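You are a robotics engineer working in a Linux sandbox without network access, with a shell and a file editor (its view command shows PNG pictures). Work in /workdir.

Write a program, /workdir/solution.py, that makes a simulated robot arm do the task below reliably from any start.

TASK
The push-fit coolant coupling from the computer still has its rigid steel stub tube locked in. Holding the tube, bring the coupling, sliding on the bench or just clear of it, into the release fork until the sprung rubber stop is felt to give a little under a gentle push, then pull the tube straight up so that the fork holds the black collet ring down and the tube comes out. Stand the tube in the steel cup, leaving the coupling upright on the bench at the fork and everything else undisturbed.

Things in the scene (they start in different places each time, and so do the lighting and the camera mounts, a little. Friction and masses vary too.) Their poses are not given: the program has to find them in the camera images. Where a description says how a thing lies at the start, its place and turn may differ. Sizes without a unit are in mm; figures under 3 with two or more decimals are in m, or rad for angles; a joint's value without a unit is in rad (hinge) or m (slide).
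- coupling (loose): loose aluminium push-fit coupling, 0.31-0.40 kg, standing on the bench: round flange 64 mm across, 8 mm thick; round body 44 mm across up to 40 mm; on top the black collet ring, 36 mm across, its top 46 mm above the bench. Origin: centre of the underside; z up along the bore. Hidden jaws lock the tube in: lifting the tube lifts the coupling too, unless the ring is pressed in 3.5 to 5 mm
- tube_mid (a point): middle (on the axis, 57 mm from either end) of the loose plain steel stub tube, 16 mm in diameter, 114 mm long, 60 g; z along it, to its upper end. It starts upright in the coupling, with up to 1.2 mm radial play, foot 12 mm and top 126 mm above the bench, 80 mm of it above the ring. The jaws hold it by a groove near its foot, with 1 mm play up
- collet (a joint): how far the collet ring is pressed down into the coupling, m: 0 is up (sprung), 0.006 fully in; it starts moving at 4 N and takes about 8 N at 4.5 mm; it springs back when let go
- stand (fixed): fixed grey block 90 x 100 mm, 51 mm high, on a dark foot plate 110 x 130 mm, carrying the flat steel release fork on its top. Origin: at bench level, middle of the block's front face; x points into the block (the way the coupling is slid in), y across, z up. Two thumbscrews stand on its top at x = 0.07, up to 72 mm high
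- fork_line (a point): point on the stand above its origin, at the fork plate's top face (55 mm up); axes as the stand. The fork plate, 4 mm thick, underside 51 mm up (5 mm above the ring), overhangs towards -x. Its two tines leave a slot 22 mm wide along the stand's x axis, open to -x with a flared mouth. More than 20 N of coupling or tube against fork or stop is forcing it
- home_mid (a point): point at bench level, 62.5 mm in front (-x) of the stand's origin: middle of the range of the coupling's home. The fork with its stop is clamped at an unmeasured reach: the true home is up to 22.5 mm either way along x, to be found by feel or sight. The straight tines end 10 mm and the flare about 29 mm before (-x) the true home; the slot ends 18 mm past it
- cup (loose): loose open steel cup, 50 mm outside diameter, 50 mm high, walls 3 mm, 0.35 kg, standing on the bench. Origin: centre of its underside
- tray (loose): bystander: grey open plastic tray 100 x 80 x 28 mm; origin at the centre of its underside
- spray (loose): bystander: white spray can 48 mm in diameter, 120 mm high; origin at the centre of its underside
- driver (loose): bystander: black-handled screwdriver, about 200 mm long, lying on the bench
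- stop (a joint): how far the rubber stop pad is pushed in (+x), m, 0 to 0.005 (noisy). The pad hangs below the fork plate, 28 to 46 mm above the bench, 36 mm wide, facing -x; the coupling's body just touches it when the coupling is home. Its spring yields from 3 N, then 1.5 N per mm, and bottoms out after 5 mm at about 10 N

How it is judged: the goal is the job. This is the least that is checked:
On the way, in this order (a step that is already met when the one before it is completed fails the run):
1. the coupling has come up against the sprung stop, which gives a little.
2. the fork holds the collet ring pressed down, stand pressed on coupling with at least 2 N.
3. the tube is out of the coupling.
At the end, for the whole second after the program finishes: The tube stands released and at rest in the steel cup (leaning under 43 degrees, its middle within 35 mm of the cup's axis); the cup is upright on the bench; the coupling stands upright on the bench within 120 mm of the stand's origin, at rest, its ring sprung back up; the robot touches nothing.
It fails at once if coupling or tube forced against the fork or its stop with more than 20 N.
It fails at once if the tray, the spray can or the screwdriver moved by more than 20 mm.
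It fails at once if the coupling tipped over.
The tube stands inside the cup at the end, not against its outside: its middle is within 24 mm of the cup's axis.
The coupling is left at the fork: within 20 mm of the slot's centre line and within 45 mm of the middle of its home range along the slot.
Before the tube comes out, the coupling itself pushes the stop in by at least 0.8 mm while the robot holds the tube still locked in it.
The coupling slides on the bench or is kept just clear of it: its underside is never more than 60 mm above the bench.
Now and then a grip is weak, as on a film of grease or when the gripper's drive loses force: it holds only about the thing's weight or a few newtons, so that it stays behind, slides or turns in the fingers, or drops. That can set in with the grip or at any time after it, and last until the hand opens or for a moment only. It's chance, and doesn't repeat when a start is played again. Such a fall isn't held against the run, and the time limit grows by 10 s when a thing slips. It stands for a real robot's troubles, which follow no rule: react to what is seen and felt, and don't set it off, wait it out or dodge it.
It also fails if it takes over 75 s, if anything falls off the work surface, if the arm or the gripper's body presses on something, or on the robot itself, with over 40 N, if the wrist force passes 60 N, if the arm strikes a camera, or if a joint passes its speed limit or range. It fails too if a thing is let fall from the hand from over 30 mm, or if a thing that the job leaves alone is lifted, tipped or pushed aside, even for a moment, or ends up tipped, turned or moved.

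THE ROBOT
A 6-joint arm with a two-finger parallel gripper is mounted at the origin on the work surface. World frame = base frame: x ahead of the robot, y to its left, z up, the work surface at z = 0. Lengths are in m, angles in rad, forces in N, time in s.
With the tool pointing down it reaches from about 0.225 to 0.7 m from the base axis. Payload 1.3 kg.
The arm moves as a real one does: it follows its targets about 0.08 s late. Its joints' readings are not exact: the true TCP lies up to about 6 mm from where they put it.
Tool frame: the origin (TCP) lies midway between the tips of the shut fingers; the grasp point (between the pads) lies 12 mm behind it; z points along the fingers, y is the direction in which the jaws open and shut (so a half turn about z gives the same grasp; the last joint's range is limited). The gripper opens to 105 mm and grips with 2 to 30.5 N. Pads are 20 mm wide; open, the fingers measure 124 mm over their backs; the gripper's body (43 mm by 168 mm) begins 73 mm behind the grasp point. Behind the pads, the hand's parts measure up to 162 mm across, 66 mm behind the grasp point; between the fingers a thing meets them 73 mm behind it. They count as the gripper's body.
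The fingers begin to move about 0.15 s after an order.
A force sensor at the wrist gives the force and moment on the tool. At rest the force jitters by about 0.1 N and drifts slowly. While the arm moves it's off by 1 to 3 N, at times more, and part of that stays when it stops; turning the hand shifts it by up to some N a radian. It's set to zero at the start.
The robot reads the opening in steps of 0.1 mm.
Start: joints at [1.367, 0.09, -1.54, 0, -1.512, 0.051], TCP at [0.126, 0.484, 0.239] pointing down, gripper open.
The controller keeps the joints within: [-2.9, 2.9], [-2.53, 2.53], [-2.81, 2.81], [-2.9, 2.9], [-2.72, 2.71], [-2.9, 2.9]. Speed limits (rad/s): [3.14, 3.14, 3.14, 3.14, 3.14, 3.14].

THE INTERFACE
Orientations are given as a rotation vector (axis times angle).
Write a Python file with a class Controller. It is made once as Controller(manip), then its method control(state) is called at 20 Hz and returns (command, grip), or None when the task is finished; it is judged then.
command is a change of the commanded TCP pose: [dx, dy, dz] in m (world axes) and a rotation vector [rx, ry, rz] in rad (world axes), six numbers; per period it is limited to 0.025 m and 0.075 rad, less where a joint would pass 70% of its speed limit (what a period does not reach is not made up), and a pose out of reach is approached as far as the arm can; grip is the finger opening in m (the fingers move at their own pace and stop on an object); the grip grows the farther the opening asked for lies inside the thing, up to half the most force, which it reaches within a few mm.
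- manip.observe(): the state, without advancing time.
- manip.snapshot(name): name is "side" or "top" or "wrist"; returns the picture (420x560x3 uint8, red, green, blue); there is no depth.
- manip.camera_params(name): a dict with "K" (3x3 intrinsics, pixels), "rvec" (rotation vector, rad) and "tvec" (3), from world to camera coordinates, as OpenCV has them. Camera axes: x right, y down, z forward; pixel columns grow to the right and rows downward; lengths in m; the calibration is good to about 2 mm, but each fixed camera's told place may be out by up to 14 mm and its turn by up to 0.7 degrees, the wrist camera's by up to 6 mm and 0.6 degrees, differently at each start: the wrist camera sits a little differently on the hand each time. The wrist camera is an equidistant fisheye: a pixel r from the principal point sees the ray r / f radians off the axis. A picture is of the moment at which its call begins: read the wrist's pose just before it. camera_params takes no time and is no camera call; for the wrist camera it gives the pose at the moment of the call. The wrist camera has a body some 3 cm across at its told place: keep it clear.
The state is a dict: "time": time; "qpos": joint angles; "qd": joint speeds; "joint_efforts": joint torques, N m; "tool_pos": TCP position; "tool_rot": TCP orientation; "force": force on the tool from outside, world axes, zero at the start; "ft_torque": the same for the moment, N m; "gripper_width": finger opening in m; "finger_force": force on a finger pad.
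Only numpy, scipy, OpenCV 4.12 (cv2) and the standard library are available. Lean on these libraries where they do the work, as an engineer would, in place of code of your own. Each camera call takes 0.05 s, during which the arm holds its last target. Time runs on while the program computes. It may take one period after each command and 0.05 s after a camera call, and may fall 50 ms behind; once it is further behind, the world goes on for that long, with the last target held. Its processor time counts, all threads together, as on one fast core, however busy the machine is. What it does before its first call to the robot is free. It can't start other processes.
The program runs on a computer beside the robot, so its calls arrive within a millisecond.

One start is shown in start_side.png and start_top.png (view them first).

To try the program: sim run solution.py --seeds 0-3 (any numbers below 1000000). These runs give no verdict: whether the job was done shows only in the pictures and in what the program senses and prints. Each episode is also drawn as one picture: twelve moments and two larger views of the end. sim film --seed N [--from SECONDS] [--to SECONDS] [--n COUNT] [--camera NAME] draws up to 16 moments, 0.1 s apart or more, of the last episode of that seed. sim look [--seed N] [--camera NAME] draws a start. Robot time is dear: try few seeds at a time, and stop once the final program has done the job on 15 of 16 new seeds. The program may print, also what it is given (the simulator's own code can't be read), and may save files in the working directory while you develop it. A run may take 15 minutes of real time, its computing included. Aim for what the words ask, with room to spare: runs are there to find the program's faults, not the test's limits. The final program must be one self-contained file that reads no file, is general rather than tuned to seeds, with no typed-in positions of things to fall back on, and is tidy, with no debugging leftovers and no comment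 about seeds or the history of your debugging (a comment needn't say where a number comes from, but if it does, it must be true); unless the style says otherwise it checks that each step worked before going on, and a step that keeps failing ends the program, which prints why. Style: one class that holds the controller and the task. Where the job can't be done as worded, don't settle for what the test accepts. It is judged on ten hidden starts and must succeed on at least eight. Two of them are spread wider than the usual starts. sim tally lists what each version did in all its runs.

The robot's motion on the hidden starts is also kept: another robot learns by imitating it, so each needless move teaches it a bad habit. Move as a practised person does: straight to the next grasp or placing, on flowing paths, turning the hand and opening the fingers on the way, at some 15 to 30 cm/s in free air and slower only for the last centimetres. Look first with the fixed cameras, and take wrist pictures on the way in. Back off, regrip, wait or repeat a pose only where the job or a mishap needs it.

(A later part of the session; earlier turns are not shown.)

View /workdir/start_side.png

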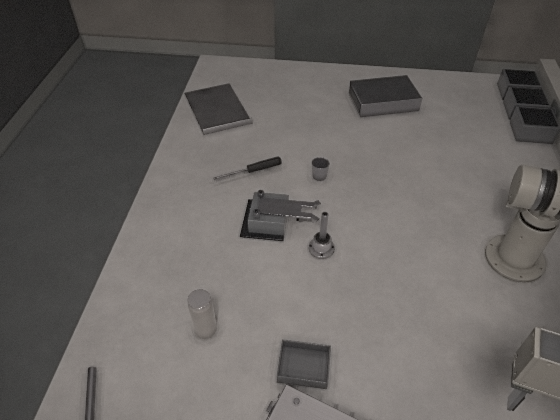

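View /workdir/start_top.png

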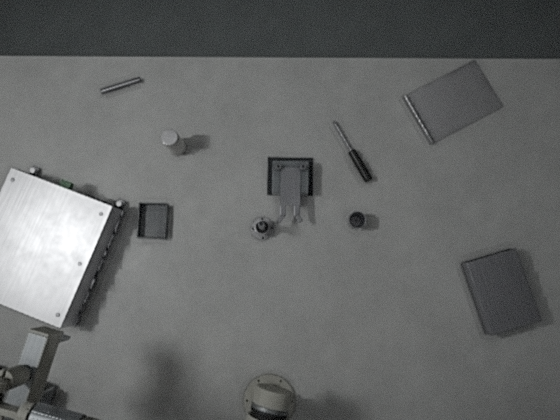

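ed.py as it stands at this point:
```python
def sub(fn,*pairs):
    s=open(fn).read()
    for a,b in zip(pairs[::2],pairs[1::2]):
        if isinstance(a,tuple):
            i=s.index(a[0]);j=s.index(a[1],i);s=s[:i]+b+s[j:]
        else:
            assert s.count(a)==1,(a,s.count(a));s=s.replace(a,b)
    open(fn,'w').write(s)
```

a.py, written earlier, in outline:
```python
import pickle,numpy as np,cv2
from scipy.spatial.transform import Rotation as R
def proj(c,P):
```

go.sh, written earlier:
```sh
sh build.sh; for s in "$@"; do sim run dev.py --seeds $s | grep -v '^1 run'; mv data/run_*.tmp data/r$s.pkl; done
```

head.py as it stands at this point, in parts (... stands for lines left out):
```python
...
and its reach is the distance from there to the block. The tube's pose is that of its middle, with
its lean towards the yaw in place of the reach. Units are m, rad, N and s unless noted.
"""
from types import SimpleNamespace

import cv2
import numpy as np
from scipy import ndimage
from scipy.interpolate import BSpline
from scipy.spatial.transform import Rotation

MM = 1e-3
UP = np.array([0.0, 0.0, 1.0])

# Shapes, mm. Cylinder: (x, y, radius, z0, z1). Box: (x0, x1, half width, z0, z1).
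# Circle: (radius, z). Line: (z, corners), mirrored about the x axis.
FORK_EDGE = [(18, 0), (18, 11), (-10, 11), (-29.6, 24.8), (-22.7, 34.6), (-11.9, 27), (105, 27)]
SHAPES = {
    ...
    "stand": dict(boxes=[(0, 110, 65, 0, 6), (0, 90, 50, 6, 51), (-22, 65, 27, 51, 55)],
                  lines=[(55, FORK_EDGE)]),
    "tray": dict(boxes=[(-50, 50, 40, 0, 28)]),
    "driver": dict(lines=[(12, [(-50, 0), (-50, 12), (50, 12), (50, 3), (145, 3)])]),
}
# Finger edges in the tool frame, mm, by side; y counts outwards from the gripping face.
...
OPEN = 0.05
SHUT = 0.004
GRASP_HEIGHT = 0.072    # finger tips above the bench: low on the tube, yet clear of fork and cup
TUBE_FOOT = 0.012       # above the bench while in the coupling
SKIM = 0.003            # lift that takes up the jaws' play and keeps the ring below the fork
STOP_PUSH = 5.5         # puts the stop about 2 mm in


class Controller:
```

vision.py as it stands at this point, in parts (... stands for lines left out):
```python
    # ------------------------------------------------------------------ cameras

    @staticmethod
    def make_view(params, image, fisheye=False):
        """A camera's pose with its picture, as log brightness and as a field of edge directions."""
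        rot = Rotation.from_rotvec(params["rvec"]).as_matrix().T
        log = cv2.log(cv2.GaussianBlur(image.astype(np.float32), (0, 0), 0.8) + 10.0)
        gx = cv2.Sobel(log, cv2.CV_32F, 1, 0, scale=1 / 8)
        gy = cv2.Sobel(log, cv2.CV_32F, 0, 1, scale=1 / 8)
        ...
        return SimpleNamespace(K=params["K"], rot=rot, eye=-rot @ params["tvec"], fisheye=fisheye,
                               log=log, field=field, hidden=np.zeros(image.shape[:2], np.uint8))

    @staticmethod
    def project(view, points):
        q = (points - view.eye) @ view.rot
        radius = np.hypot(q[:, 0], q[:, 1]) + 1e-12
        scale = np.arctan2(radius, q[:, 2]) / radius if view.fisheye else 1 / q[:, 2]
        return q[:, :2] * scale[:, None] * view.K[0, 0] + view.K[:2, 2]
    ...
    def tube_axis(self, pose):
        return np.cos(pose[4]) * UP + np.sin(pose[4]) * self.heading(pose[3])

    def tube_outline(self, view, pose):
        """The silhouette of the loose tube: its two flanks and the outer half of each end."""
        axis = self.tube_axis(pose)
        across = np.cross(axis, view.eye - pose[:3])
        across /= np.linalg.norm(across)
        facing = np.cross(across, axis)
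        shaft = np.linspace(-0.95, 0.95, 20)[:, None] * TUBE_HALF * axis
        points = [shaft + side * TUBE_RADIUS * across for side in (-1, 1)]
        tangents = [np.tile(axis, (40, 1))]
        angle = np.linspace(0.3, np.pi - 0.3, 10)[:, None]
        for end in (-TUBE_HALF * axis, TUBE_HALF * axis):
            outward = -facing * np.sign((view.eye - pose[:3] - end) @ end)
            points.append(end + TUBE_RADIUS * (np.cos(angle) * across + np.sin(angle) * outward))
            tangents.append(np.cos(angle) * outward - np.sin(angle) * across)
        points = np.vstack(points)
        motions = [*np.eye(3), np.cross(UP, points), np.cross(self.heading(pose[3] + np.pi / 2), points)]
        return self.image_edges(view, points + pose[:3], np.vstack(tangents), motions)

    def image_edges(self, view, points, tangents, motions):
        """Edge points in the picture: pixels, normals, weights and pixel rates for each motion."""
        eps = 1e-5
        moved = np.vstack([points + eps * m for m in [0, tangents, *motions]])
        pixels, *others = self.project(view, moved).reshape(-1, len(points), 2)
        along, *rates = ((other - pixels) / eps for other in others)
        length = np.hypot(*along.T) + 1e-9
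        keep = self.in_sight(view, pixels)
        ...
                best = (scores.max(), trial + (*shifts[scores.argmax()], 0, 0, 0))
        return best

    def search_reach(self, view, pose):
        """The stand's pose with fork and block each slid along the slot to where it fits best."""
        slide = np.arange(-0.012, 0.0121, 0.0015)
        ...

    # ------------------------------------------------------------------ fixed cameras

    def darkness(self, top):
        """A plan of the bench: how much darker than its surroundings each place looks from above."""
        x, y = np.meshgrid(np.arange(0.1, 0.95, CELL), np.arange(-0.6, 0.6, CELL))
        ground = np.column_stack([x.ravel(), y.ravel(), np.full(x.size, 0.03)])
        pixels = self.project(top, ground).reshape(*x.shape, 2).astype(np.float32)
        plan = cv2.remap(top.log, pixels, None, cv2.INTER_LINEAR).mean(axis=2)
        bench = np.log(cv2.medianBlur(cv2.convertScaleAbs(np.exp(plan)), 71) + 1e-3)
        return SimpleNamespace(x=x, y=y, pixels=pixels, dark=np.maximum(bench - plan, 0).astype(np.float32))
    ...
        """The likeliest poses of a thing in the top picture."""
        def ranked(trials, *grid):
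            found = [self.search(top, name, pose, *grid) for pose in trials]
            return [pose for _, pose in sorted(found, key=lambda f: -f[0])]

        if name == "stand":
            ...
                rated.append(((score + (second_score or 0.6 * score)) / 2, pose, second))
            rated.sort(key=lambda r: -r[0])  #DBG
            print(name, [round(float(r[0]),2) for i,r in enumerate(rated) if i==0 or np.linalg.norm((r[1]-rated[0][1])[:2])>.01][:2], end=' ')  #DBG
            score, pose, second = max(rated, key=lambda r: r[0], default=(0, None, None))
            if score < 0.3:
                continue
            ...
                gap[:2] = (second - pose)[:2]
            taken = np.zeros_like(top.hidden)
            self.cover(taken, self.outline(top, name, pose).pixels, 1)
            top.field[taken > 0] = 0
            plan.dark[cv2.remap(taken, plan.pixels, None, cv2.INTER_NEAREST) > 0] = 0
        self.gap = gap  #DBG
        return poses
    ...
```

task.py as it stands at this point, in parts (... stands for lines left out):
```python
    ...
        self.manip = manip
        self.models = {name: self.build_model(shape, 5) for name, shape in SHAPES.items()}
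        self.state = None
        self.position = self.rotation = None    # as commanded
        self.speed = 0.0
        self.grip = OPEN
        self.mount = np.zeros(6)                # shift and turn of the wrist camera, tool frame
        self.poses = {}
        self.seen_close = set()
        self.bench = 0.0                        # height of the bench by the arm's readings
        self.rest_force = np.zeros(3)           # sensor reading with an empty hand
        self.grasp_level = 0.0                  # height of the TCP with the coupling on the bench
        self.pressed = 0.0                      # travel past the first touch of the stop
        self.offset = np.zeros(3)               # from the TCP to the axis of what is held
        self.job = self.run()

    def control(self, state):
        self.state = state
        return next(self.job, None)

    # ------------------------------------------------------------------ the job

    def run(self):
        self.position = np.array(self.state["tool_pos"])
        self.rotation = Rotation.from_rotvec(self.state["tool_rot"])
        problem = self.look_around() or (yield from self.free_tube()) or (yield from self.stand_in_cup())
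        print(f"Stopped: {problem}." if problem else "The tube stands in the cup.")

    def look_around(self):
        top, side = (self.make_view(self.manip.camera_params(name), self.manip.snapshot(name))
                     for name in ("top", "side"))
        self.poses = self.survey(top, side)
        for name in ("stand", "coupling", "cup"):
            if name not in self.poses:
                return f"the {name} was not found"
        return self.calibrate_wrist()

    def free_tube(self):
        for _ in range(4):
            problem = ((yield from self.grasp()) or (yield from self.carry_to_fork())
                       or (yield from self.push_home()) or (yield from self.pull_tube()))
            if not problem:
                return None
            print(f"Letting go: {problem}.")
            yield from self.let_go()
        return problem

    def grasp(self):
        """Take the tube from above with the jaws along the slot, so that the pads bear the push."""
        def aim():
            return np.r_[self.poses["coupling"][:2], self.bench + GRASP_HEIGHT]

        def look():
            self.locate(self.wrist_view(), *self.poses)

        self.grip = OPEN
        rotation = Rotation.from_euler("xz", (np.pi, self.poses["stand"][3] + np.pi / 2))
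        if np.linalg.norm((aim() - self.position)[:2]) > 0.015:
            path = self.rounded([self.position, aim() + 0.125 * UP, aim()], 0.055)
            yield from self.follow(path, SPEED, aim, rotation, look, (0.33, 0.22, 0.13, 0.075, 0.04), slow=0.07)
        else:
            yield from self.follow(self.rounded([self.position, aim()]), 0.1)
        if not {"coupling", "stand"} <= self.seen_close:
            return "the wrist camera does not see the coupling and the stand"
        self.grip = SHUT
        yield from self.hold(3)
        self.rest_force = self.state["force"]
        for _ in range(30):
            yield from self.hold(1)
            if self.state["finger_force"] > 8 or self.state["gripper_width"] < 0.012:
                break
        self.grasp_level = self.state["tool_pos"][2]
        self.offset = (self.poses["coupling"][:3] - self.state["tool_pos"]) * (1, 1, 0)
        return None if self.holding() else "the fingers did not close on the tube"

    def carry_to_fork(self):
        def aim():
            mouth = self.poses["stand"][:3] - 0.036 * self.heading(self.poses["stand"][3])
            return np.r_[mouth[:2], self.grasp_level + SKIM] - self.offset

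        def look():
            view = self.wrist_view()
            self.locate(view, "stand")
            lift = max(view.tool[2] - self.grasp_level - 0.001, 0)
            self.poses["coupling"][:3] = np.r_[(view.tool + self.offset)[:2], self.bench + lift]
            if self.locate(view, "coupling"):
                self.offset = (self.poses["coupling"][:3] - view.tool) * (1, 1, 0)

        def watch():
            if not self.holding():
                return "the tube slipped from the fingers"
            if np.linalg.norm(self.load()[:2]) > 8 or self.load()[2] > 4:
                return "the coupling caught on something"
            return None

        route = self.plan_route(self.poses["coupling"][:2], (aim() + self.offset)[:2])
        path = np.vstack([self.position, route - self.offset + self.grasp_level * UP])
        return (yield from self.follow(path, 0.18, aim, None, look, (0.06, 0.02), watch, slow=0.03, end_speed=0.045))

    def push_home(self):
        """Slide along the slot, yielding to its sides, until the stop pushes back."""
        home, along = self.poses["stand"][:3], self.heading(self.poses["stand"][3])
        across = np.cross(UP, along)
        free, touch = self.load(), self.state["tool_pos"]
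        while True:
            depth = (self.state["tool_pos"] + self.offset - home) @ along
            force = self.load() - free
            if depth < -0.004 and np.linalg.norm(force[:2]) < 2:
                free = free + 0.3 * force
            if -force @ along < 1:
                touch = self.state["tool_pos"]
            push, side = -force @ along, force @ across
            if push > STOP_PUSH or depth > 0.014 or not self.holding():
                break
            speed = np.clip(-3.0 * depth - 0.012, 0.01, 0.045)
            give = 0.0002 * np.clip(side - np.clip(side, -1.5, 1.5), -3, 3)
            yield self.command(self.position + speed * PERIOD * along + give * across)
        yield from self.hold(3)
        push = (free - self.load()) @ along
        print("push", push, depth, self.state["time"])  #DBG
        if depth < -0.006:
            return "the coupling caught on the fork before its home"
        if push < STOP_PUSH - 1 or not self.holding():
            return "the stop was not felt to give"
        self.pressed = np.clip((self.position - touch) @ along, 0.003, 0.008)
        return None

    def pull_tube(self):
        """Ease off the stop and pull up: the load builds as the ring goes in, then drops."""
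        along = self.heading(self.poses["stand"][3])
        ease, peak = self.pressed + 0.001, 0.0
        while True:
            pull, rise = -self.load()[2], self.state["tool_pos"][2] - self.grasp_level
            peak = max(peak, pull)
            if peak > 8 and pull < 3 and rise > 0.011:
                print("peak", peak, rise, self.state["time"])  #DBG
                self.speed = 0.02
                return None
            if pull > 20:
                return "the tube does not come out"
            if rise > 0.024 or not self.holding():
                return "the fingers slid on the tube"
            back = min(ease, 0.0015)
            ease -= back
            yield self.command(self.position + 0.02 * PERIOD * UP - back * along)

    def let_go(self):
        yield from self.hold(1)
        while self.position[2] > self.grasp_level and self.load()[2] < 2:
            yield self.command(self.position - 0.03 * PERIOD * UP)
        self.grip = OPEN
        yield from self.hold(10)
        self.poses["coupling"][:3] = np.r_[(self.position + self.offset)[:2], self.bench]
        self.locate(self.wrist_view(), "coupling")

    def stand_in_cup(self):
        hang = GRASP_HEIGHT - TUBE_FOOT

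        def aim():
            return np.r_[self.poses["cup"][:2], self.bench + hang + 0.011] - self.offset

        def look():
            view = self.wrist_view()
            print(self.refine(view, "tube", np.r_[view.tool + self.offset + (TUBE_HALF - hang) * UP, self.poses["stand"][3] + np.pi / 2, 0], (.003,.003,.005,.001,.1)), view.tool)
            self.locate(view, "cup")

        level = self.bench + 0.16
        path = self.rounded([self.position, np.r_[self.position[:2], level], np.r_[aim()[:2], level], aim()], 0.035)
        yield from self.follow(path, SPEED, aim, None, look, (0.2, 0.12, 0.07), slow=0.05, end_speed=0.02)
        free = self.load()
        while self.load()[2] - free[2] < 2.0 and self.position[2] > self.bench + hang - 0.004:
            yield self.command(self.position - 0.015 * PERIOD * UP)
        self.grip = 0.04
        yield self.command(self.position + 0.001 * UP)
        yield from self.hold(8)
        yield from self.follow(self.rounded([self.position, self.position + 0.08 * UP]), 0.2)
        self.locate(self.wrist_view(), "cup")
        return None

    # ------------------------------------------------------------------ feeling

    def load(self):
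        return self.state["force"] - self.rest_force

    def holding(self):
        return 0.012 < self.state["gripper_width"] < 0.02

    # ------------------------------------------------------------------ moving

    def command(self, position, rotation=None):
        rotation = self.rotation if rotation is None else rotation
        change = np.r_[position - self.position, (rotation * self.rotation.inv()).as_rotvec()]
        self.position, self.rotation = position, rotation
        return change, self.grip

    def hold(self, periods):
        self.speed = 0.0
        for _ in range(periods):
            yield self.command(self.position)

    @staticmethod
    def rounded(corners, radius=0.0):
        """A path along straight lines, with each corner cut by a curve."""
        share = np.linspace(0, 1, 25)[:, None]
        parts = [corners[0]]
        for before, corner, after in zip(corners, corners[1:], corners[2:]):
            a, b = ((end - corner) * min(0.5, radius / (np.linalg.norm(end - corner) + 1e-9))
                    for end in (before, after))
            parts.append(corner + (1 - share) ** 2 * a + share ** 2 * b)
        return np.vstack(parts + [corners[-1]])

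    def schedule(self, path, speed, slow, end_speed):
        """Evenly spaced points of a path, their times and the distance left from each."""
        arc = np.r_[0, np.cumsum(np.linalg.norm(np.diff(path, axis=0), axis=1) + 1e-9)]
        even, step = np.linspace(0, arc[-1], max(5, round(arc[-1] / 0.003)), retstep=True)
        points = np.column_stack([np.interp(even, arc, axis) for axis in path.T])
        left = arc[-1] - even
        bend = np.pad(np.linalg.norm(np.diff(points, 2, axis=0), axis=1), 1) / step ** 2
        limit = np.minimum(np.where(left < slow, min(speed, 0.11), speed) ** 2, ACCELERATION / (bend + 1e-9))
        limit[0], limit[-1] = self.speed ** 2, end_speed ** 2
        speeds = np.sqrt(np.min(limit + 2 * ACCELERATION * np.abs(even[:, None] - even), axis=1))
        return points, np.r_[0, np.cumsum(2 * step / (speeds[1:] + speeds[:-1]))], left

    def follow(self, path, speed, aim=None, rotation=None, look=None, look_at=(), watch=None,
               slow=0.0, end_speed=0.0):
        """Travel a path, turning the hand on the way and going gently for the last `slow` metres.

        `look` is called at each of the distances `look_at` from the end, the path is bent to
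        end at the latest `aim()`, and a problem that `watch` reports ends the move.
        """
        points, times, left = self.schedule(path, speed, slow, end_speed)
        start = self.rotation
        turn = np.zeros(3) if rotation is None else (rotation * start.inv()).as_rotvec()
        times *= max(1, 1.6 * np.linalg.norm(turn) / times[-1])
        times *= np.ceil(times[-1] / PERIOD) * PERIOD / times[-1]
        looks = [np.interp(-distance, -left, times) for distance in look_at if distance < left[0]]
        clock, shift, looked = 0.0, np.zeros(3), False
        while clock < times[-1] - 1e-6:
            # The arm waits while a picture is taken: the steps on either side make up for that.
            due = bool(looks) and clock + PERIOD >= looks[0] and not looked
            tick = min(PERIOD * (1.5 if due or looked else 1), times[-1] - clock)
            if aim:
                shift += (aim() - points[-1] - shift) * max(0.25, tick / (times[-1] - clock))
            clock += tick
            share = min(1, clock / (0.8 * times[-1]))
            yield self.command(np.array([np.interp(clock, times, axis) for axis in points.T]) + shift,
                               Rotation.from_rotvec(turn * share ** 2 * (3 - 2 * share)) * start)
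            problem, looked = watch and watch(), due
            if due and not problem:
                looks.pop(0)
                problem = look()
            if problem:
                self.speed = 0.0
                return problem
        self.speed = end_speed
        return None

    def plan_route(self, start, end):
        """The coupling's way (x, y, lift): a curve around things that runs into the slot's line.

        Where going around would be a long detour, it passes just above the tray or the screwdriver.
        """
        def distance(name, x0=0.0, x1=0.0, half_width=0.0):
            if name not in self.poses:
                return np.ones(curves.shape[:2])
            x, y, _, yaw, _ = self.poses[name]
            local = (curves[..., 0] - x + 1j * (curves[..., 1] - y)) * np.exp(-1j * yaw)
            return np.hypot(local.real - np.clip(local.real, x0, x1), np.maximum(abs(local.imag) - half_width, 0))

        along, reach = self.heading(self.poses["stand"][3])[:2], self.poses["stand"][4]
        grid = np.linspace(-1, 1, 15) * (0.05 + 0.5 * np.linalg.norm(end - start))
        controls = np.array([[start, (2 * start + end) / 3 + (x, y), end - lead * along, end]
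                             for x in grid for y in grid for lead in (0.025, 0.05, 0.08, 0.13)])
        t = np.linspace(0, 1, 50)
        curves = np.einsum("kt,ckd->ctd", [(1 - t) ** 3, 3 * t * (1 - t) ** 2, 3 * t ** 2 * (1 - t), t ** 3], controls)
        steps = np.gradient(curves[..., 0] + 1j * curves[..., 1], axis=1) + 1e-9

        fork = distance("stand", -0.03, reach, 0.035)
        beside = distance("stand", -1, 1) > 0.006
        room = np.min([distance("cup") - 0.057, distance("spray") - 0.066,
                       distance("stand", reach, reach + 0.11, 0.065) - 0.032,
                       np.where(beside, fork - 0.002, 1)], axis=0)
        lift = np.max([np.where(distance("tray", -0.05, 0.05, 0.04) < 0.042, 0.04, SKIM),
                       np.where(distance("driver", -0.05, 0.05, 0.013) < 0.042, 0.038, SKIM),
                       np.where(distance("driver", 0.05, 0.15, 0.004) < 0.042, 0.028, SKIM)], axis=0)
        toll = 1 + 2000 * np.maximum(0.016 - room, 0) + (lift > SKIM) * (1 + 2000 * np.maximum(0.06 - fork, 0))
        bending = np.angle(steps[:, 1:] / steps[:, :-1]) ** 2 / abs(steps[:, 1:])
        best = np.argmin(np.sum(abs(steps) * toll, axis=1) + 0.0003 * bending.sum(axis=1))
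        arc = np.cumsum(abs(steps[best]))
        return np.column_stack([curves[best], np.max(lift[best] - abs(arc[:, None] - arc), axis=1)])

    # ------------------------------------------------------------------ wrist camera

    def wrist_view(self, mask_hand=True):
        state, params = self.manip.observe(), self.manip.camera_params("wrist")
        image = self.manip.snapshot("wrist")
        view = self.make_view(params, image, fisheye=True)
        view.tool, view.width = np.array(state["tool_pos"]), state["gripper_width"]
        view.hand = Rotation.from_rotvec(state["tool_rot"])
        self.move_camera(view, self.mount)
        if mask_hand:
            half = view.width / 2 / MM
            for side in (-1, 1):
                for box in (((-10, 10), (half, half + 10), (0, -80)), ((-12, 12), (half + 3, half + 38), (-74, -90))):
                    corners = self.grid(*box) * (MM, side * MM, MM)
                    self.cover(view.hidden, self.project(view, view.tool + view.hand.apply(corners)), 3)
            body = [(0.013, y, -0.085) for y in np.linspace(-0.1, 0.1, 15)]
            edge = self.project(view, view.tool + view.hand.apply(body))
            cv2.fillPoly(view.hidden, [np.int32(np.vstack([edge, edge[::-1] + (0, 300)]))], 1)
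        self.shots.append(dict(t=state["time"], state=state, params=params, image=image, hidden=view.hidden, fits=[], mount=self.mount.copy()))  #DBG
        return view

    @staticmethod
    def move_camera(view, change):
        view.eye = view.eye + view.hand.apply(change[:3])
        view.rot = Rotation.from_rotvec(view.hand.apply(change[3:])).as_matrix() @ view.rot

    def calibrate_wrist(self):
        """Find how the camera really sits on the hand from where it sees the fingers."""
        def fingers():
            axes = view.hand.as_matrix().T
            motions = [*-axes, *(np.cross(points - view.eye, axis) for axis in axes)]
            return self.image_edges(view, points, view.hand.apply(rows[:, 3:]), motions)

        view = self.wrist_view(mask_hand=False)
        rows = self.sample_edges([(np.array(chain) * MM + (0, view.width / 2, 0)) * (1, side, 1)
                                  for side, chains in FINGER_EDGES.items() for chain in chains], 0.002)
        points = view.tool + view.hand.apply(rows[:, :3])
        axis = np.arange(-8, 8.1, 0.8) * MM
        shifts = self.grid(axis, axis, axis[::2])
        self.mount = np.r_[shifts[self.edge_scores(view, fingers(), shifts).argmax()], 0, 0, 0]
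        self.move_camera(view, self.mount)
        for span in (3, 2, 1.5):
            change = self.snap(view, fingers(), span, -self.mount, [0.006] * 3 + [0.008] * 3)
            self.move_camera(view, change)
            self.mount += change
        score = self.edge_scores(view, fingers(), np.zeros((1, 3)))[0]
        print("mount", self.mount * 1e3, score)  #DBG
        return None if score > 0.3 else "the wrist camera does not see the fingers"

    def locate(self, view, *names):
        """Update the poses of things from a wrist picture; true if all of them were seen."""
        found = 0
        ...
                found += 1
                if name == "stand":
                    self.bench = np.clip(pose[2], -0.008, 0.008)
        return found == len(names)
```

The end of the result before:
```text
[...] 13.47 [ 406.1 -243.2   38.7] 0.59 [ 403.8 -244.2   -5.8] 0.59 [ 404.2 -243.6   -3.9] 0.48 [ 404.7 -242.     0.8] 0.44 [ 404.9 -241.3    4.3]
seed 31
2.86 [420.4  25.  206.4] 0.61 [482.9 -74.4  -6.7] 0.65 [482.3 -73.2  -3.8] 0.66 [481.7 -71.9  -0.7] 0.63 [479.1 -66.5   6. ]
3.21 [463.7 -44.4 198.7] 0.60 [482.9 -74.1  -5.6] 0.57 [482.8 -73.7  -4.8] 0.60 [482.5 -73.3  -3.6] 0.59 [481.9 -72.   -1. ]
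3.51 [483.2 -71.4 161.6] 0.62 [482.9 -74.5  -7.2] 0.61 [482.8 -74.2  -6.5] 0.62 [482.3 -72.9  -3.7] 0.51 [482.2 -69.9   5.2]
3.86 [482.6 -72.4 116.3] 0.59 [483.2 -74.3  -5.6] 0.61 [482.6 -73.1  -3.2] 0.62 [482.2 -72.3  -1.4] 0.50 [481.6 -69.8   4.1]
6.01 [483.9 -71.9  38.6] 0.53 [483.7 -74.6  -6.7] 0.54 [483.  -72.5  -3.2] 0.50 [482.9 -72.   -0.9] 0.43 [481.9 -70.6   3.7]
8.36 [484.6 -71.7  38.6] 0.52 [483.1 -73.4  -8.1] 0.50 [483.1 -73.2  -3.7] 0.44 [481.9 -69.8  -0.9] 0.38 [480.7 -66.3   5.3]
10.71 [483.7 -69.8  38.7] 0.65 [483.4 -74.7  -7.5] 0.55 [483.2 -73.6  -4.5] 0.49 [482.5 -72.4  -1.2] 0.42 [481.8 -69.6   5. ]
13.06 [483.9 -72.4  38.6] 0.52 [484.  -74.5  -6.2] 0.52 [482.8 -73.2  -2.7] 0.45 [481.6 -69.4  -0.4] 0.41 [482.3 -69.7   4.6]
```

```bash
cd /workdir; python3 - <<'E'
from ed import sub
sub('head.py',"[(12, [(-50, 0), (-50, 12), (50, 12), (50, 3), (145, 3)])]","[(13, [(-54, 0), (-54, 13), (52, 13), (52, 3), (145, 3)])]",
"TUBE_FOOT = 0.012       # above the bench while in the coupling\n","HANG = GRASP_HEIGHT - 0.012     # the tube's foot below the finger tips, when so grasped\n",
"from scipy.interpolate import BSpline\n","")
sub('vision.py',("    def tube_outline","    def image_edges"),'''    def tube_outline(self, view, pose):
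        """The loose tube's flanks and the outer half of each end, with the bore where it shows."""
        axis = self.tube_axis(pose)
        across = np.cross(axis, view.eye - pose[:3])
        across /= np.linalg.norm(across)
        facing = np.cross(across, axis)
        shaft = np.linspace(-0.95, 0.95, 20)[:, None] * TUBE_HALF * axis
        points = [shaft + side * TUBE_RADIUS * across for side in (-1, 1)]
        tangents = [np.tile(axis, (40, 1))]
        for end in (-axis, axis):
            sight = view.eye - pose[:3] - TUBE_HALF * end
            outward = -facing * np.sign(sight @ end)
            arcs = [(TUBE_RADIUS, np.linspace(0.3, np.pi - 0.3, 8))]
            if sight @ end > 0.6 * np.linalg.norm(sight):
                arcs.append((0.0056, np.linspace(0, 2 * np.pi, 14, endpoint=False)))
            for radius, angle in arcs:
                c, s = np.cos(angle)[:, None], np.sin(angle)[:, None]
                points.append(TUBE_HALF * end + radius * (c * across + s * outward))
                tangents.append(c * outward - s * across)
        points = np.vstack(points)
        motions = [*np.eye(3), np.cross(UP, points), np.cross(self.heading(pose[3] + np.pi / 2), points)]
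        return self.image_edges(view, points + pose[:3], np.vstack(tangents), motions)

''',
("    def search_reach","    @staticmethod\n    def snap"),'''    def best_change(self, view, name, pose, directions, *amounts):
        """The best score and pose among all mixes of some directions of change."""
        changes = self.grid(*amounts) @ np.array(directions)
        scores = self.edge_scores(view, self.outline(view, name, pose), changes)
        return scores.max(), pose + changes[scores.argmax()]

''',
"            top.field[taken > 0] = 0\n","            top.field = top.field * (taken == 0)[..., None]\n")
sub('task.py',
("        self.position = self.rotation = None","    def control"),'''        self.position = self.rotation = None    # as commanded
        self.angles = None                      # commanded yaw and pitch of the hand
        self.speed = 0.0
        self.grip = OPEN
        self.mount = np.zeros(6)                # shift and turn of the wrist camera, tool frame
        self.first_edges = []                   # the fixed cameras' edge fields at the start
        self.poses = {}
        self.seen_close = set()
        self.bench = 0.0                        # height of the bench by the arm's readings
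        self.rest_force = np.zeros(3)           # sensor reading with an empty hand
        self.grasp_level = GRASP_HEIGHT         # height of the TCP with the coupling on the bench
        self.offset = np.zeros(3)               # level offset from the TCP to the foot of what it holds
        self.hang = HANG
        self.stop_felt = False
        self.pressed = 0.0                      # travel past the first touch of the stop
        self.job = self.run()

''',
("    def run(self)","    @staticmethod\n    def rounded"),'''    def run(self):
        self.position = np.array(self.state["tool_pos"])
        self.rotation = Rotation.from_rotvec(self.state["tool_rot"])
        self.angles = np.array([self.rotation.as_euler("xyz")[2], 0.0])
        problem = self.look_around() or (yield from self.work())
        print(f"Stopped: {problem}." if problem else "The tube stands in the cup.")

    def look_around(self):
        views = self.fixed_views()
        self.first_edges = [view.field for view in views]
        self.poses = self.survey(*views)
        for name in ("stand", "coupling", "cup"):
            if name not in self.poses:
                return f"the {name} was not found"
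        return self.calibrate_wrist()

    def work(self):
        """Do the job; after a mishap, take it up again from wherever the tube is."""
        place = "coupling"
        for _ in range(5):
            problem = yield from (self.free_tube() if place == "coupling" else self.pick_up_tube())
            if problem and place == "coupling":
                print(f"Mishap: {problem}.")
                yield from self.let_go()
                continue
            problem = problem or (yield from self.stand_in_cup())
            if problem:
                print(f"Mishap: {problem}.")
                if self.holding():
                    return problem
            elif self.tube_in_cup(self.wrist_view()):
                return None
            place = yield from self.find_tube()
            if place == "cup":
                return None
            if place is None:
                return "the tube is not to be seen in the cup, in the coupling or at rest on the bench"
        return f"too many mishaps; the last was that {problem or 'the tube did not stay in the cup'}"

    def free_tube(self):
        problem = yield from self.grasp()
        depth, aside = self.in_slot(self.poses["coupling"][:3])
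        if not problem and (depth < -0.042 or abs(aside) > 0.01):
            problem = yield from self.carry_to_fork()
            self.stop_felt = False
        if not problem and not (self.stop_felt and depth > -0.005):
            problem = yield from self.push_home()
        return problem or (yield from self.pull_tube())

    def grasp(self):
        """Take the tube from above with the jaws along the slot, so that the pads bear the push."""
        def aim():
            return np.r_[self.poses["coupling"][:2], self.bench + GRASP_HEIGHT]

        def look():
            view = self.wrist_view()
            for name in sorted(self.poses, key=lambda n: n != "coupling"):
                self.locate(view, name)
            if "coupling" not in self.seen_close and self.position[2] < 0.16:
                return "the wrist camera does not see the coupling"
            return None

        self.grip, self.hang = OPEN, HANG
        angles = (self.poses["stand"][3] + np.pi / 2, 0.0)
        away = np.linalg.norm((aim() - self.position)[:2])
        if "coupling" in self.seen_close and away < 0.02 and self.position[2] < 0.12:
            problem = yield from self.follow(self.rounded([aim()]), 0.1)
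        else:
            over = [aim() + 0.125 * UP, aim()]
            if self.position[2] < 0.17:
                over.insert(0, np.r_[self.position[:2], over[0][2]])
            problem = yield from self.follow(self.rounded(over, 0.055), SPEED, aim, angles, look,
                                             (0.33, 0.22, 0.13, 0.075, 0.04), slow=0.07)
        problem = problem or (yield from self.close_hand())
        self.grasp_level = aim()[2] if problem else self.state["tool_pos"][2]
        self.offset = (aim() - self.state["tool_pos"]) * LEVEL
        return problem

    def close_hand(self):
        self.grip = SHUT
        yield from self.hold(3)
        self.rest_force = self.state["force"]
        for _ in range(12):
            yield from self.hold(1)
            if self.state["finger_force"] > FIRM:
                break
        return None if self.holding() else "the fingers did not close on the tube"

    def carry_to_fork(self):
        """Skim the coupling to the fork's mouth, lining the two up in the same wrist pictures."""
        def aim():
            mouth = self.poses["stand"][:3] - 0.036 * self.heading(self.poses["stand"][3])
            return np.r_[mouth[:2], self.grasp_level + SKIM] - self.offset

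        def look():
            view = self.wrist_view()
            self.locate(view, "stand")
            lift = max(view.tool[2] - self.grasp_level - MM, 0)
            self.poses["coupling"][:2] = (view.tool + self.offset)[:2]
            if not self.locate(view, "coupling", lift):
                return "the coupling has shifted in the fingers"
            self.offset = (self.poses["coupling"][:3] - view.tool) * LEVEL
            return "the coupling has shifted in the fingers" if np.linalg.norm(self.offset) > 0.007 else None

        def watch():
            weights.append(-self.load()[2])
            if np.linalg.norm(self.load()[:2]) > 8 or weights[-1] < -4:
                return "the coupling caught on something"
            if self.holding() and self.position[2] > self.grasp_level + 2 * SKIM:
                return None     # above a bystander, where it cannot be set down
            if not self.firm() or (len(weights) > 12 and max(weights[-5:]) < 1.5):
                return "the grip does not carry the coupling"
            return None

        weights = []
        route = self.plan_route(self.poses["coupling"][:2], (aim() + self.offset)[:2])
        path = np.vstack([self.position, route - self.offset + self.grasp_level * UP])
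        problem = yield from self.follow(path, 0.18, aim, None, look, (0.12, 0.06, 0.02), watch,
                                         slow=0.03, end_speed=0.045)
        return problem or (None if "stand" in self.seen_close else "the wrist camera does not see the fork")

    def push_home(self):
        """Slide along the slot, yielding to its sides, until the stop pushes back."""
        along = self.heading(self.poses["stand"][3])
        across = np.cross(UP, along)
        free, touch, line = self.load(), self.state["tool_pos"], 0.0
        for _ in range(120):
            depth = self.in_slot(self.state["tool_pos"] + self.offset)[0]
            force = self.load() - free
            if depth < -0.004 and np.linalg.norm(force[:2]) < 2.5:
                free = free + 0.3 * force
            push, side = -force @ along, force @ across
            if push < 1:
                touch = self.state["tool_pos"]
            if push > STOP_PUSH or np.linalg.norm(self.load()[:2]) > 11 or depth > 0.012 or not self.firm():
                break
            line += 0.0002 * np.clip(side - np.clip(side, -1.5, 1.5), -3, 3)
            forward = np.clip(-3.0 * depth - 0.006, 0.01, 0.045) * PERIOD
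            sideways = np.clip(line - self.in_slot(self.position + self.offset)[1], -MM, MM)
            upward = np.clip(self.grasp_level + SKIM - self.position[2], -MM, MM)
            yield self.command(self.position + forward * along + sideways * across + upward * UP)
        if not self.firm():
            return "the grip gave way at the fork"
        if depth < -0.006:
            return "the coupling caught on the fork before its home"
        yield from self.hold(3)
        print("push %.1f depth %.1f touch %.1f line %.1f side %.1f" % ((free - self.load()) @ along, depth*1e3, self.in_slot(touch+self.offset)[0]*1e3, line*1e3, side), self.offset*1e3, self.state["time"])  #DBG
        if (free - self.load()) @ along < STOP_PUSH - 1:
            return "the stop was not felt to give"
        self.stop_felt = True
        self.pressed = np.clip((self.position - touch) @ along + MM, 0.004, 0.009)
        return None

    def pull_tube(self):
        """Ease off the stop and pull up: the load builds as the ring goes in, then drops."""
        def look():
            view = self.wrist_view()
            self.see_held_tube(view)
            if view.tool[2] - self.grasp_level - (self.hang - HANG) < 0.013:
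                return "the tube stayed in the coupling"
            return None

        along, peak = self.heading(self.poses["stand"][3]), 0.0
        while True:
            pull, rise = -self.load()[2], self.state["tool_pos"][2] - self.grasp_level
            peak = max(peak, pull)
            if (peak - pull > 6.5 and pull < 5 and rise > 0.01) or (pull < 3 and rise > 0.015):
                break
            if pull > PULL_LIMIT:
                return "the tube does not come out"
            if self.position[2] - self.grasp_level > 0.027 or not self.holding():
                return "the fingers slid on the tube"
            back = min(self.pressed, 0.0015)
            self.pressed -= back
            yield self.command(self.position + 0.02 * PERIOD * UP - back * along)
        print("peak %.1f rise %.1f" % (peak, rise*1e3), self.load(), self.state["time"])  #DBG
        self.speed = 0.02
        return (yield from self.follow(
            self.rounded([self.position + 0.035 * UP]), 0.16, look=look, look_at=(0.004,), end_speed=0.16,
            watch=lambda: "the tube does not come out" if -self.load()[2] > 10 else None))

    def let_go(self):
        """Take the load off, set the coupling down, open the hand and see where the coupling is."""
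        self.pressed = 0.0
        if np.linalg.norm(self.load()) > 6:
            yield self.command(self.position + np.clip(self.state["tool_pos"] - self.position, -0.014, 0.014))
        while self.holding() and self.position[2] > self.grasp_level and self.load()[2] < 2:
            yield self.command(self.position - min(0.002, self.position[2] - self.grasp_level + 1e-6) * UP)
        self.grip = OPEN
        if self.holding():
            yield from self.hold(8)
        else:
            yield from self.follow(self.rounded([np.r_[self.position[:2], 0.175]]), SPEED)
        view, last = self.wrist_view(), np.r_[(self.position + self.offset)[:2], self.bench, 0, 0]
        self.poses["coupling"] = max((self.search(view, "coupling", last + (x, y, 0, 0, 0), 0.015, 0.0015)
                                      for x, y in self.grid(*[np.arange(-0.09, 0.1, 0.03)] * 2)), key=SCORE)[1]
        self.seen_close.discard("coupling")
        self.locate(view, "coupling", lift=0.0)

    def stand_in_cup(self):
        """Carry the tube over, lower it until the cup's floor is felt, let go and rise."""
        def aim():
            return np.r_[self.poses["cup"][:2], self.bench + self.hang + 0.01] - self.offset

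        def look():
            view = self.wrist_view()
            if self.angles[1] == 0:
                self.see_held_tube(view)
            self.locate(view, "cup")

        def watch():
            if not self.holding():
                return "the tube dropped from the fingers"
            return "the tube met something above the cup's floor" if self.load()[2] > 4 else None

        for _ in range(3):
            level = self.bench + self.hang + self.height_to_clear(self.position, aim())
            way = [np.r_[self.position[:2], level]] if self.position[2] < level - 0.005 else []
            path = self.rounded(way + [np.r_[aim()[:2], level], aim()], 0.035)
            problem = yield from self.follow(path, SPEED, aim, None, look, (0.17, 0.09), watch,
                                             slow=0.05, end_speed=0.02)
            if not self.holding():
                return problem
            if not problem or self.state["tool_pos"][2] - self.hang - self.bench < 0.035:
                break
            yield self.command(self.position + np.clip(self.state["tool_pos"] - self.position, -0.014, 0.014))
        else:
            return problem
        free = min(self.load()[2], 1.0)
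        while self.load()[2] - free < 2 and self.position[2] > self.bench + self.hang - 0.005:
            yield self.command(self.position - 0.015 * PERIOD * UP)
        print("floor %.1f" % ((self.state["tool_pos"][2]-self.bench-self.hang)*1e3), self.load(), self.state["time"])  #DBG
        self.grip = 0.045
        yield self.command(np.r_[self.position[:2], self.state["tool_pos"][2]])
        yield from self.hold(5)
        yield from self.follow(self.rounded([self.position - 0.075 * self.rotation.apply(UP)]), 0.2)
        return None

    def height_to_clear(self, start, end):
        """How high the tube's foot must travel: over the stand, and over the can if that is near."""
        way = np.linspace(start[:2], end[:2], 50)
        near = "spray" in self.poses and np.linalg.norm(way - self.poses["spray"][:2], axis=1).min() < 0.06
        return 0.145 if near else 0.095

    # ------------------------------------------------------------------ a dropped tube

    def find_tube(self):
        """Where the tube has come to rest: "coupling", "cup", "bench" or None."""
        self.grip = 0.07
        yield from self.follow(self.rounded([np.r_[self.position[:2], 0.22]]), SPEED, angles=(self.angles[0], 0.0))
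        last = None
        for _ in range(10):
            yield from self.hold(6)
            wrist, fixed = self.wrist_view(), self.fixed_views()
            if self.tube_in_cup(wrist):
                return "cup"
            seated = np.r_[self.poses["stand"][:2], self.bench + 0.012 + TUBE_HALF, 0, 0]
            if self.search(wrist, "tube", seated, 0.012, 0.001)[0] > 0.55:
                self.poses["coupling"][:2] = seated[:2]
                return "coupling"
            pose = self.lying_tube(wrist, fixed)
            if pose is not None and last is not None and np.linalg.norm((pose - last)[:2]) < 0.003:
                self.poses["tube"] = pose
                return "bench"
            last = pose
        return None

    def pick_up_tube(self):
        """Take the lying tube near its upper end with a leaning hand, then swing it upright."""
        def aim():
            pose = self.poses["tube"]
            return np.r_[pose[:2], self.bench + 0.007] + 0.022 * self.heading(pose[3])

        def look():
            return None if self.locate(self.wrist_view(), "tube", TUBE_RADIUS) else "the fallen tube is out of sight"

        self.seen_close.discard("tube")
        above = np.r_[self.poses["tube"][:2], 0.14] - 0.05 * self.heading(self.angles[0])
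        yield from self.follow(self.rounded([above]), SPEED)
        yield from self.hold(3)
        view = self.wrist_view()
        if not self.locate(view, "tube", TUBE_RADIUS):
            return "the fallen tube is out of sight"
        return "todo"

    # ------------------------------------------------------------------ feeling

    def load(self):
        return self.state["force"] - self.rest_force

    def holding(self):
        return self.grip == SHUT and 0.012 < self.state["gripper_width"] < 0.024

    def firm(self):
        return self.holding() and self.state["finger_force"] > FIRM

    def in_slot(self, point):
        """How far a point lies past the home, and to the left of the slot's centre line."""
        gap, yaw = point - self.poses["stand"][:3], self.poses["stand"][3]
        return gap @ self.heading(yaw), gap @ self.heading(yaw + np.pi / 2)

    # ------------------------------------------------------------------ moving

    def command(self, position):
        rotation = Rotation.from_euler("xyz", (np.pi, self.angles[1], self.angles[0]))
        change = np.r_[position - self.position, (rotation * self.rotation.inv()).as_rotvec()]
        change /= max(1, np.linalg.norm(change[:3]) / 0.0249, np.linalg.norm(change[3:]) / 0.0749)
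        self.position, self.rotation = self.position + change[:3], Rotation.from_rotvec(change[3:]) * self.rotation
        return change, self.grip

    def hold(self, periods):
        self.speed = 0.0
        for _ in range(periods):
            yield self.command(self.position)

''',
'''    @staticmethod
    def rounded(corners, radius=0.0):
        """A path along straight lines, with each corner cut by a curve."""
        share = np.linspace(0, 1, 25)[:, None]
''','''    def rounded(self, targets, radius=0.0):
        """A path from here through some targets, with each corner cut by a curve."""
        corners, share = [self.position, *targets], np.linspace(0, 1, 25)[:, None]
''',
"aim=None, rotation=None, look","aim=None, angles=None, look",
("        start = self.rotation\n","        times *= max"),'''        start = self.angles
        end = start if angles is None else np.array(angles)
''',"np.linalg.norm(turn) / times","np.linalg.norm(end - start) / times",
("            share = min(1, clock","            problem, looked ="),'''            share = min(1, clock / (0.8 * times[-1]))
            self.angles = end + (start - end) * (1 - share ** 2 * (3 - 2 * share))
            yield self.command(np.array([np.interp(clock, times, axis) for axis in points.T]) + shift)
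''',
"-0.05, 0.05, 0.013)","-0.054, 0.052, 0.013)",
("    def locate(",'''        return found == len(names)'''),'''    def locate(self, view, name, lift=None):
        """Update a thing's pose from a wrist picture; true if it was seen.

        `lift` is its height above the bench. Without it, the coupling gives the bench's height.
        """
        pose = self.poses[name].copy()
        pose[2] = self.bench + (lift or 0.0)
        if self.outline(view, name, pose).share < (0.4 if lift is not None else 0.55):
            return False
        grid = (0.008, 0.001) if name in self.seen_close else (0.026, 0.002)
        _, pose = self.search(view, name, pose, *grid, np.arange(-0.12, 0.13, 0.03) if name == "tube" else (0,))
        fine, levelling = np.arange(-2, 2.1, 0.7) * MM, name == "coupling" and lift is None
        if levelling:
            sight = view.eye - pose[:3] - 0.05 * UP
            _, pose = self.best_change(view, name, pose, [*np.eye(5)[:2], (*sight / sight[2], 0, 0)],
                                       fine, fine, np.arange(-10, 8) * MM - self.bench)
        elif name == "stand":
            slide = np.arange(-0.012, 0.0121, 0.0015)
            fork, aside = (*self.heading(pose[3]), 0, -1), (*self.heading(pose[3] + np.pi / 2), 0, 0)
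            turn, block = np.eye(5)[3:]
            _, pose = self.best_change(view, name, pose, [fork, block, turn], slide, slide, (-0.02, 0, 0.02))
            _, pose = self.best_change(view, name, pose, [fork, aside, turn], fine, 2 * fine, 25 * fine)
        score, pose = self.refine(view, name, pose, (0.01, 0.01, 0.004 if levelling else 3e-4, 0.05, 0.005))
        self.shots[-1]["fits"].append((name, score, pose.copy()))  #DBG
        if score < 0.33:
            return False
        if not self.seen_close:     # the fixed cameras' error is much the same for every thing
            error = (pose - self.poses[name])[:2]
            for other in self.poses.values():
                other[:2] += error
        if levelling:
            self.bench = pose[2]
        self.poses[name] = pose
        self.seen_close.add(name)
        return True

    def see_held_tube(self, view):
        """Update where the tube's foot is, in case the tube has slid or turned in the fingers."""
        yaw = self.angles[0]
        expected = np.r_[view.tool + self.offset + (TUBE_HALF - self.hang) * UP, yaw, 0]
        directions = [(*self.heading(yaw), 0, 0), (0, 0, 1, 0, 0), (*-0.025 * self.heading(yaw), 0, 1)]
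        fine = np.arange(-2, 2.1, 0.5) * MM
        score, pose = self.best_change(view, "tube", expected, directions, fine, (0,), 10 * fine)
        slipped = max((self.best_change(view, "tube", expected - (0, 0, slide, 0, 0), directions,
                                        (0,), 1.5 * fine, np.arange(-0.2, 0.21, 0.0125))
                       for slide in np.arange(0, 0.108 - self.hang, 0.006)), key=SCORE, default=(0, None))
        print("held %.2f %.2f" % (score, slipped[0]), (slipped[1]-expected)*1e3)  #DBG
        if slipped[0] > score + 0.1:
            score, pose = slipped
        self.shots[-1]["fits"].append(("tube", score, pose.copy()))  #DBG
        foot = pose[:3] - TUBE_HALF * self.tube_axis(pose) - view.tool
        self.offset, self.hang = foot * LEVEL, -foot[2]

    def tube_in_cup(self, view):
        """Whether the tube shows in the cup, upright or leaning on the rim."""
        floor = np.r_[self.poses["cup"][:2], self.bench + 0.004]
        best = self.search(view, "tube", np.r_[floor + TUBE_HALF * UP, 0, 0], 0.014, 0.001)[0]
        for lean in (0.3, 0.38, 0.46, 0.54) if best < 0.5 else ():
            for yaw in np.arange(0, 2 * np.pi, 0.12):
                pose = np.r_[floor + (0.013 - 0.046 * np.tan(lean)) * self.heading(yaw) + 0.003 * UP, yaw, lean]
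                pose[:3] += TUBE_HALF * self.tube_axis(pose)
                best = max(best, self.search(view, "tube", pose, 0.004, 0.001)[0])
        print("in cup %.2f" % best)  #DBG
        return best > 0.45

    def lying_tube(self, wrist, fixed):
        """The pose of a tube-like pair of lines that was not on the bench at the start, or None."""
        for view, first in zip(fixed, self.first_edges):
            view.field = view.field - first
        known = np.zeros_like(wrist.hidden)
        for name in self.poses.keys() - {"tube", "coupling"}:
            edges = self.outline(wrist, name, self.poses[name])
            if len(edges.pixels):
                self.cover(known, edges.pixels, 4)
        wrist.field[known > 0] = 0
        views, found = [wrist, *fixed], []
        for view in views:
            x, y, pixels = self.bench_grid(view, 0.002, self.bench + TUBE_RADIUS)
            plan = cv2.convertScaleAbs(np.exp(cv2.remap(view.log, pixels, None, cv2.INTER_LINEAR).mean(axis=2)))
            lines = cv2.createLineSegmentDetector().detect(plan)[0].reshape(-1, 2, 2) * 0.002 + (x[0, 0], y[0, 0])
            trials = [np.r_[(a + b) / 2, self.bench + TUBE_RADIUS, np.arctan2(*(b - a)[::-1]), np.pi / 2]
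                      for a, b in lines if 0.04 < np.linalg.norm(b - a) < 0.14 and 0.22 < np.linalg.norm(a) < 0.75]
            found += sorted((self.search(view, "tube", pose, 0.03, 0.002, (-0.04, 0, 0.04)) for pose in trials),
                            key=SCORE)[-4:]
        rated = []
        for _, pose in found:
            matches = [self.search(view, "tube", pose, 0.03, 0.002, (-0.04, 0, 0.04)) for view in views]
            rated.append((sum(sorted(map(SCORE, matches))[1:]) / 2, matches[0][1] if matches[0][0] > 0.5 else pose))
        print("lying", [(round(float(s),2), p[[0,1,3]]) for s, p in sorted(rated, key=SCORE)[::-1][:5]])  #DBG
        score, pose = max(rated, key=SCORE, default=(0, None))
        return pose if score > 0.45 else None
''','''        return found == len(names)\n''','')
sub('vision.py',("    def darkness","        plan = cv2.remap"),'''    def fixed_views(self):
        return [self.make_view(self.manip.camera_params(name), self.manip.snapshot(name)) for name in ("top", "side")]

    def bench_grid(self, view, cell, height):
        """A grid over the arm's working area, and the pixels at which a camera sees it."""
        x, y = np.meshgrid(np.arange(0.1, 0.95, cell), np.arange(-0.6, 0.6, cell))
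        ground = np.column_stack([x.ravel(), y.ravel(), np.full(x.size, height)])
        return x, y, self.project(view, ground).reshape(*x.shape, 2).astype(np.float32)

    def darkness(self, top):
        """A plan of the bench: how much darker than its surroundings each place looks from above."""
        x, y, pixels = self.bench_grid(top, CELL, 0.03)
''',"sorted(found, key=lambda f: -f[0])]","sorted(found, key=SCORE, reverse=True)]","max(rated, key=lambda r: r[0],","max(rated, key=SCORE,")
sub('head.py',"UP = np.array([0.0, 0.0, 1.0])\n","UP = np.array([0.0, 0.0, 1.0])\nLEVEL = np.array([1.0, 1.0, 0.0])\nSCORE = itemgetter(0)\n","from types","from operator import itemgetter\nfrom types",
"STOP_PUSH = 5.5         # puts the stop about 2 mm in\n","STOP_PUSH = 5.5         # puts the stop about 2 mm in\nPULL_LIMIT = 18.0\nFIRM = 8.0              # finger force of a sound grip\n")
E
sh go.sh 7 31; python3 show.py 7;python3 show.py 31
```

```text
seed 7: ran (19.02 s, 0.47 s of it while the program computed)
  peaks (forces smoothed over 0.04 s; joint_speed as a share of its limit): {'wrist_N': 12.21, 'joint_speed': 0.31}
  printed:
    stand [0.65] tray [0.79, 0.45] cup [0.78, 0.45] coupling [0.62, 0.21] driver [0.77] spray [0.47, 0.33] mount [-0.9143  0.706   0.6605  1.1341  1.9608  2.9307] 0.8852069562242244
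    Mishap: the grip does not carry the coupling.
    push 6.1 depth 0.5 touch -2.3 line 0.0 side -0.8 [ 0.5726 -3.7543 -0.    ] 12.725
    peak 12.4 rise 10.6 [-1.486  -0.1609 -4.5221] 13.275
    held 0.58 0.62 [  0.1018   0.2954  -1.5      0.     -12.5   ]
    held 0.62 0.65 [-0.2037 -0.5909 -0.75    0.     25.    ]
    held 0.55 0.74 [-0.4074 -1.1818 -3.      0.     50.    ]
    floor 1.0 [-0.361   0.2539  3.0773] 16.675
    in cup 0.70
    The tube stands in the cup.
seed 7 drawn, picture: /workdir/pics/film_27_7.png
seed 31: ran (15.82 s, 0.47 s of it while the program computed)
  peaks (forces smoothed over 0.04 s; joint_speed as a share of its limit): {'wrist_N': 11.0, 'joint_speed': 0.37}
  printed:
    stand [0.67] tray [0.8, 0.36] cup [0.67, 0.57] coupling [0.57, 0.19] driver [0.68] spray [0.5, 0.3] mount [-3.5444 -4.6502  0.362   6.6445 -0.5448 -2.5485] 0.8928181985146262
    push 6.1 depth 3.3 touch 0.2 line 0.0 side 0.1 [ 1.4601  0.0638 -0.    ] 8.5667
    peak 11.4 rise 12.0 [ 0.486   0.4464 -2.3104] 9.1667
    held 0.75 0.73 [ -0.0573   0.3072   0.75     0.     -12.5   ]
    held 0.69 0.62 [ 0.0573 -0.3072  3.      0.     12.5   ]
    held 0.76 0.78 [ -0.1147   0.6144   0.       0.     -25.    ]
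    floor 3.7 [-0.5476  0.0772  2.8964] 13.4667
    in cup 0.74
    The tube stands in the cup.
seed 31 drawn, picture: /workdir/pics/film_28_31.png
2.88 [322.  -25.5 210.5] cup 0.74 [ 410.7 -156.3   -0. ] driv 0.65 [ 637.5 -252.1    0. ]
3.27 [ 357.4 -126.2  205.2] cup 0.72 [ 410.7 -155.6   -0.1] driv 0.70 [ 640.5 -254.8    0. ]
3.62 [ 389.2 -209.2  198.4] coup 0.66 [ 403.9 -244.7   -5.2] cup 0.83 [ 410.9 -156.3   -5.3] driv 0.79 [ 649.1 -262.9   -5.2]
3.92 [ 404.3 -243.1  158.5] coup 0.66 [ 403.5 -244.8   -6.3] cup 0.82 [ 410.5 -156.    -6.3] driv 0.76 [ 648.9 -263.6   -6.3]
4.28 [ 404.3 -244.9  110.8] coup 0.69 [ 403.6 -244.    -4.1] cup 0.75 [ 410.5 -155.8   -4. ]
6.28 [ 384.2 -234.4  172.5] coup 0.54 [ 382.8 -235.8   -4.1]
6.92 [ 384.3 -236.6  153.8] coup 0.51 [ 384.8 -236.    -5.5] cup 0.78 [ 410.8 -155.9   -5.4] driv 0.70 [ 649.6 -263.    -5.4]
7.22 [ 384.7 -236.8  115.6] coup 0.57 [ 385.2 -236.3   -6.9] cup 0.79 [ 411.1 -155.7   -6.8]
10.28 [377.5  88.7  66.3] stan 0.54 [ 492.   178.7   -6.8 -295.9   69.6] coup 0.58 [377.2  85.   -6.4]
10.62 [407.6 145.8  66.6] stan 0.49 [ 491.6  177.7   -6.6 -327.6   73.7] coup 0.45 [407.8 145.   -6.2]
10.88 [432.2 178.5  66.7] stan 0.50 [ 494.3  175.2   -6.8 -323.1   69. ] coup 0.40 [432.8 174.7  -6. ]
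13.62 [491.  179.9 105. ] tube 0.58 [491.5 175.8 102. ]
14.88 [437.9 -43.5 150.7] tube 0.62 [438.2 -47.9 147.7]
15.22 [ 417.7 -127.7  150.7] tube 0.74 [ 417.3 -134.4  144.7] cup 0.56 [ 411.  -158.7   -6.8]
17.68 [ 412.1 -149.2  128.9] 
2.47 [360.5 117.5 212.6] 
2.87 [420.4  25.  206.4] coup 0.64 [479.7 -67.9   4. ] driv 0.38 [ 487.7 -169.2    4. ]
3.22 [462.5 -42.  201.7] coup 0.61 [483.9 -76.1  -9.5] driv 0.77 [ 490.  -171.1   -9.5]
3.52 [484.  -72.9 157.2] coup 0.67 [483.2 -74.8  -8. ] driv 0.72 [ 491.4 -175.    -8. ]
3.87 [484.1 -74.9 109. ] coup 0.61 [483.4 -74.7  -6.5] driv 0.65 [ 492.  -175.4   -6.5]
5.62 [ 513.4 -157.3  103.2] stan 0.67 [ 624.2 -197.4   -6.4  192.5   52.3] coup 0.39 [ 514.7 -156.2   30.3]
6.02 [ 537.8 -216.7  102.9] stan 0.62 [ 622.1 -196.4   -6.4  189.2   54.6] coup 0.38 [ 538.4 -215.9   30.1]
6.37 [ 563.4 -210.3   81.1] stan 0.52 [ 622.7 -197.1   -6.3  196.3   54.1] coup 0.43 [ 564.8 -210.2    8.4]
9.52 [ 620.7 -197.1  106.5] tube 0.75 [ 622.1 -197.2  103.5]
11.82 [413.1 281.8 153.1] tube 0.69 [414.7 280.9 150.1] cup 0.69 [371.6 376.7  -6.4]
12.17 [379.6 356.6 152.1] tube 0.76 [381.1 356.1 149.1] cup 0.59 [372.2 375.5  -6.4]
14.47 [370.8 375.1 129.4]
```

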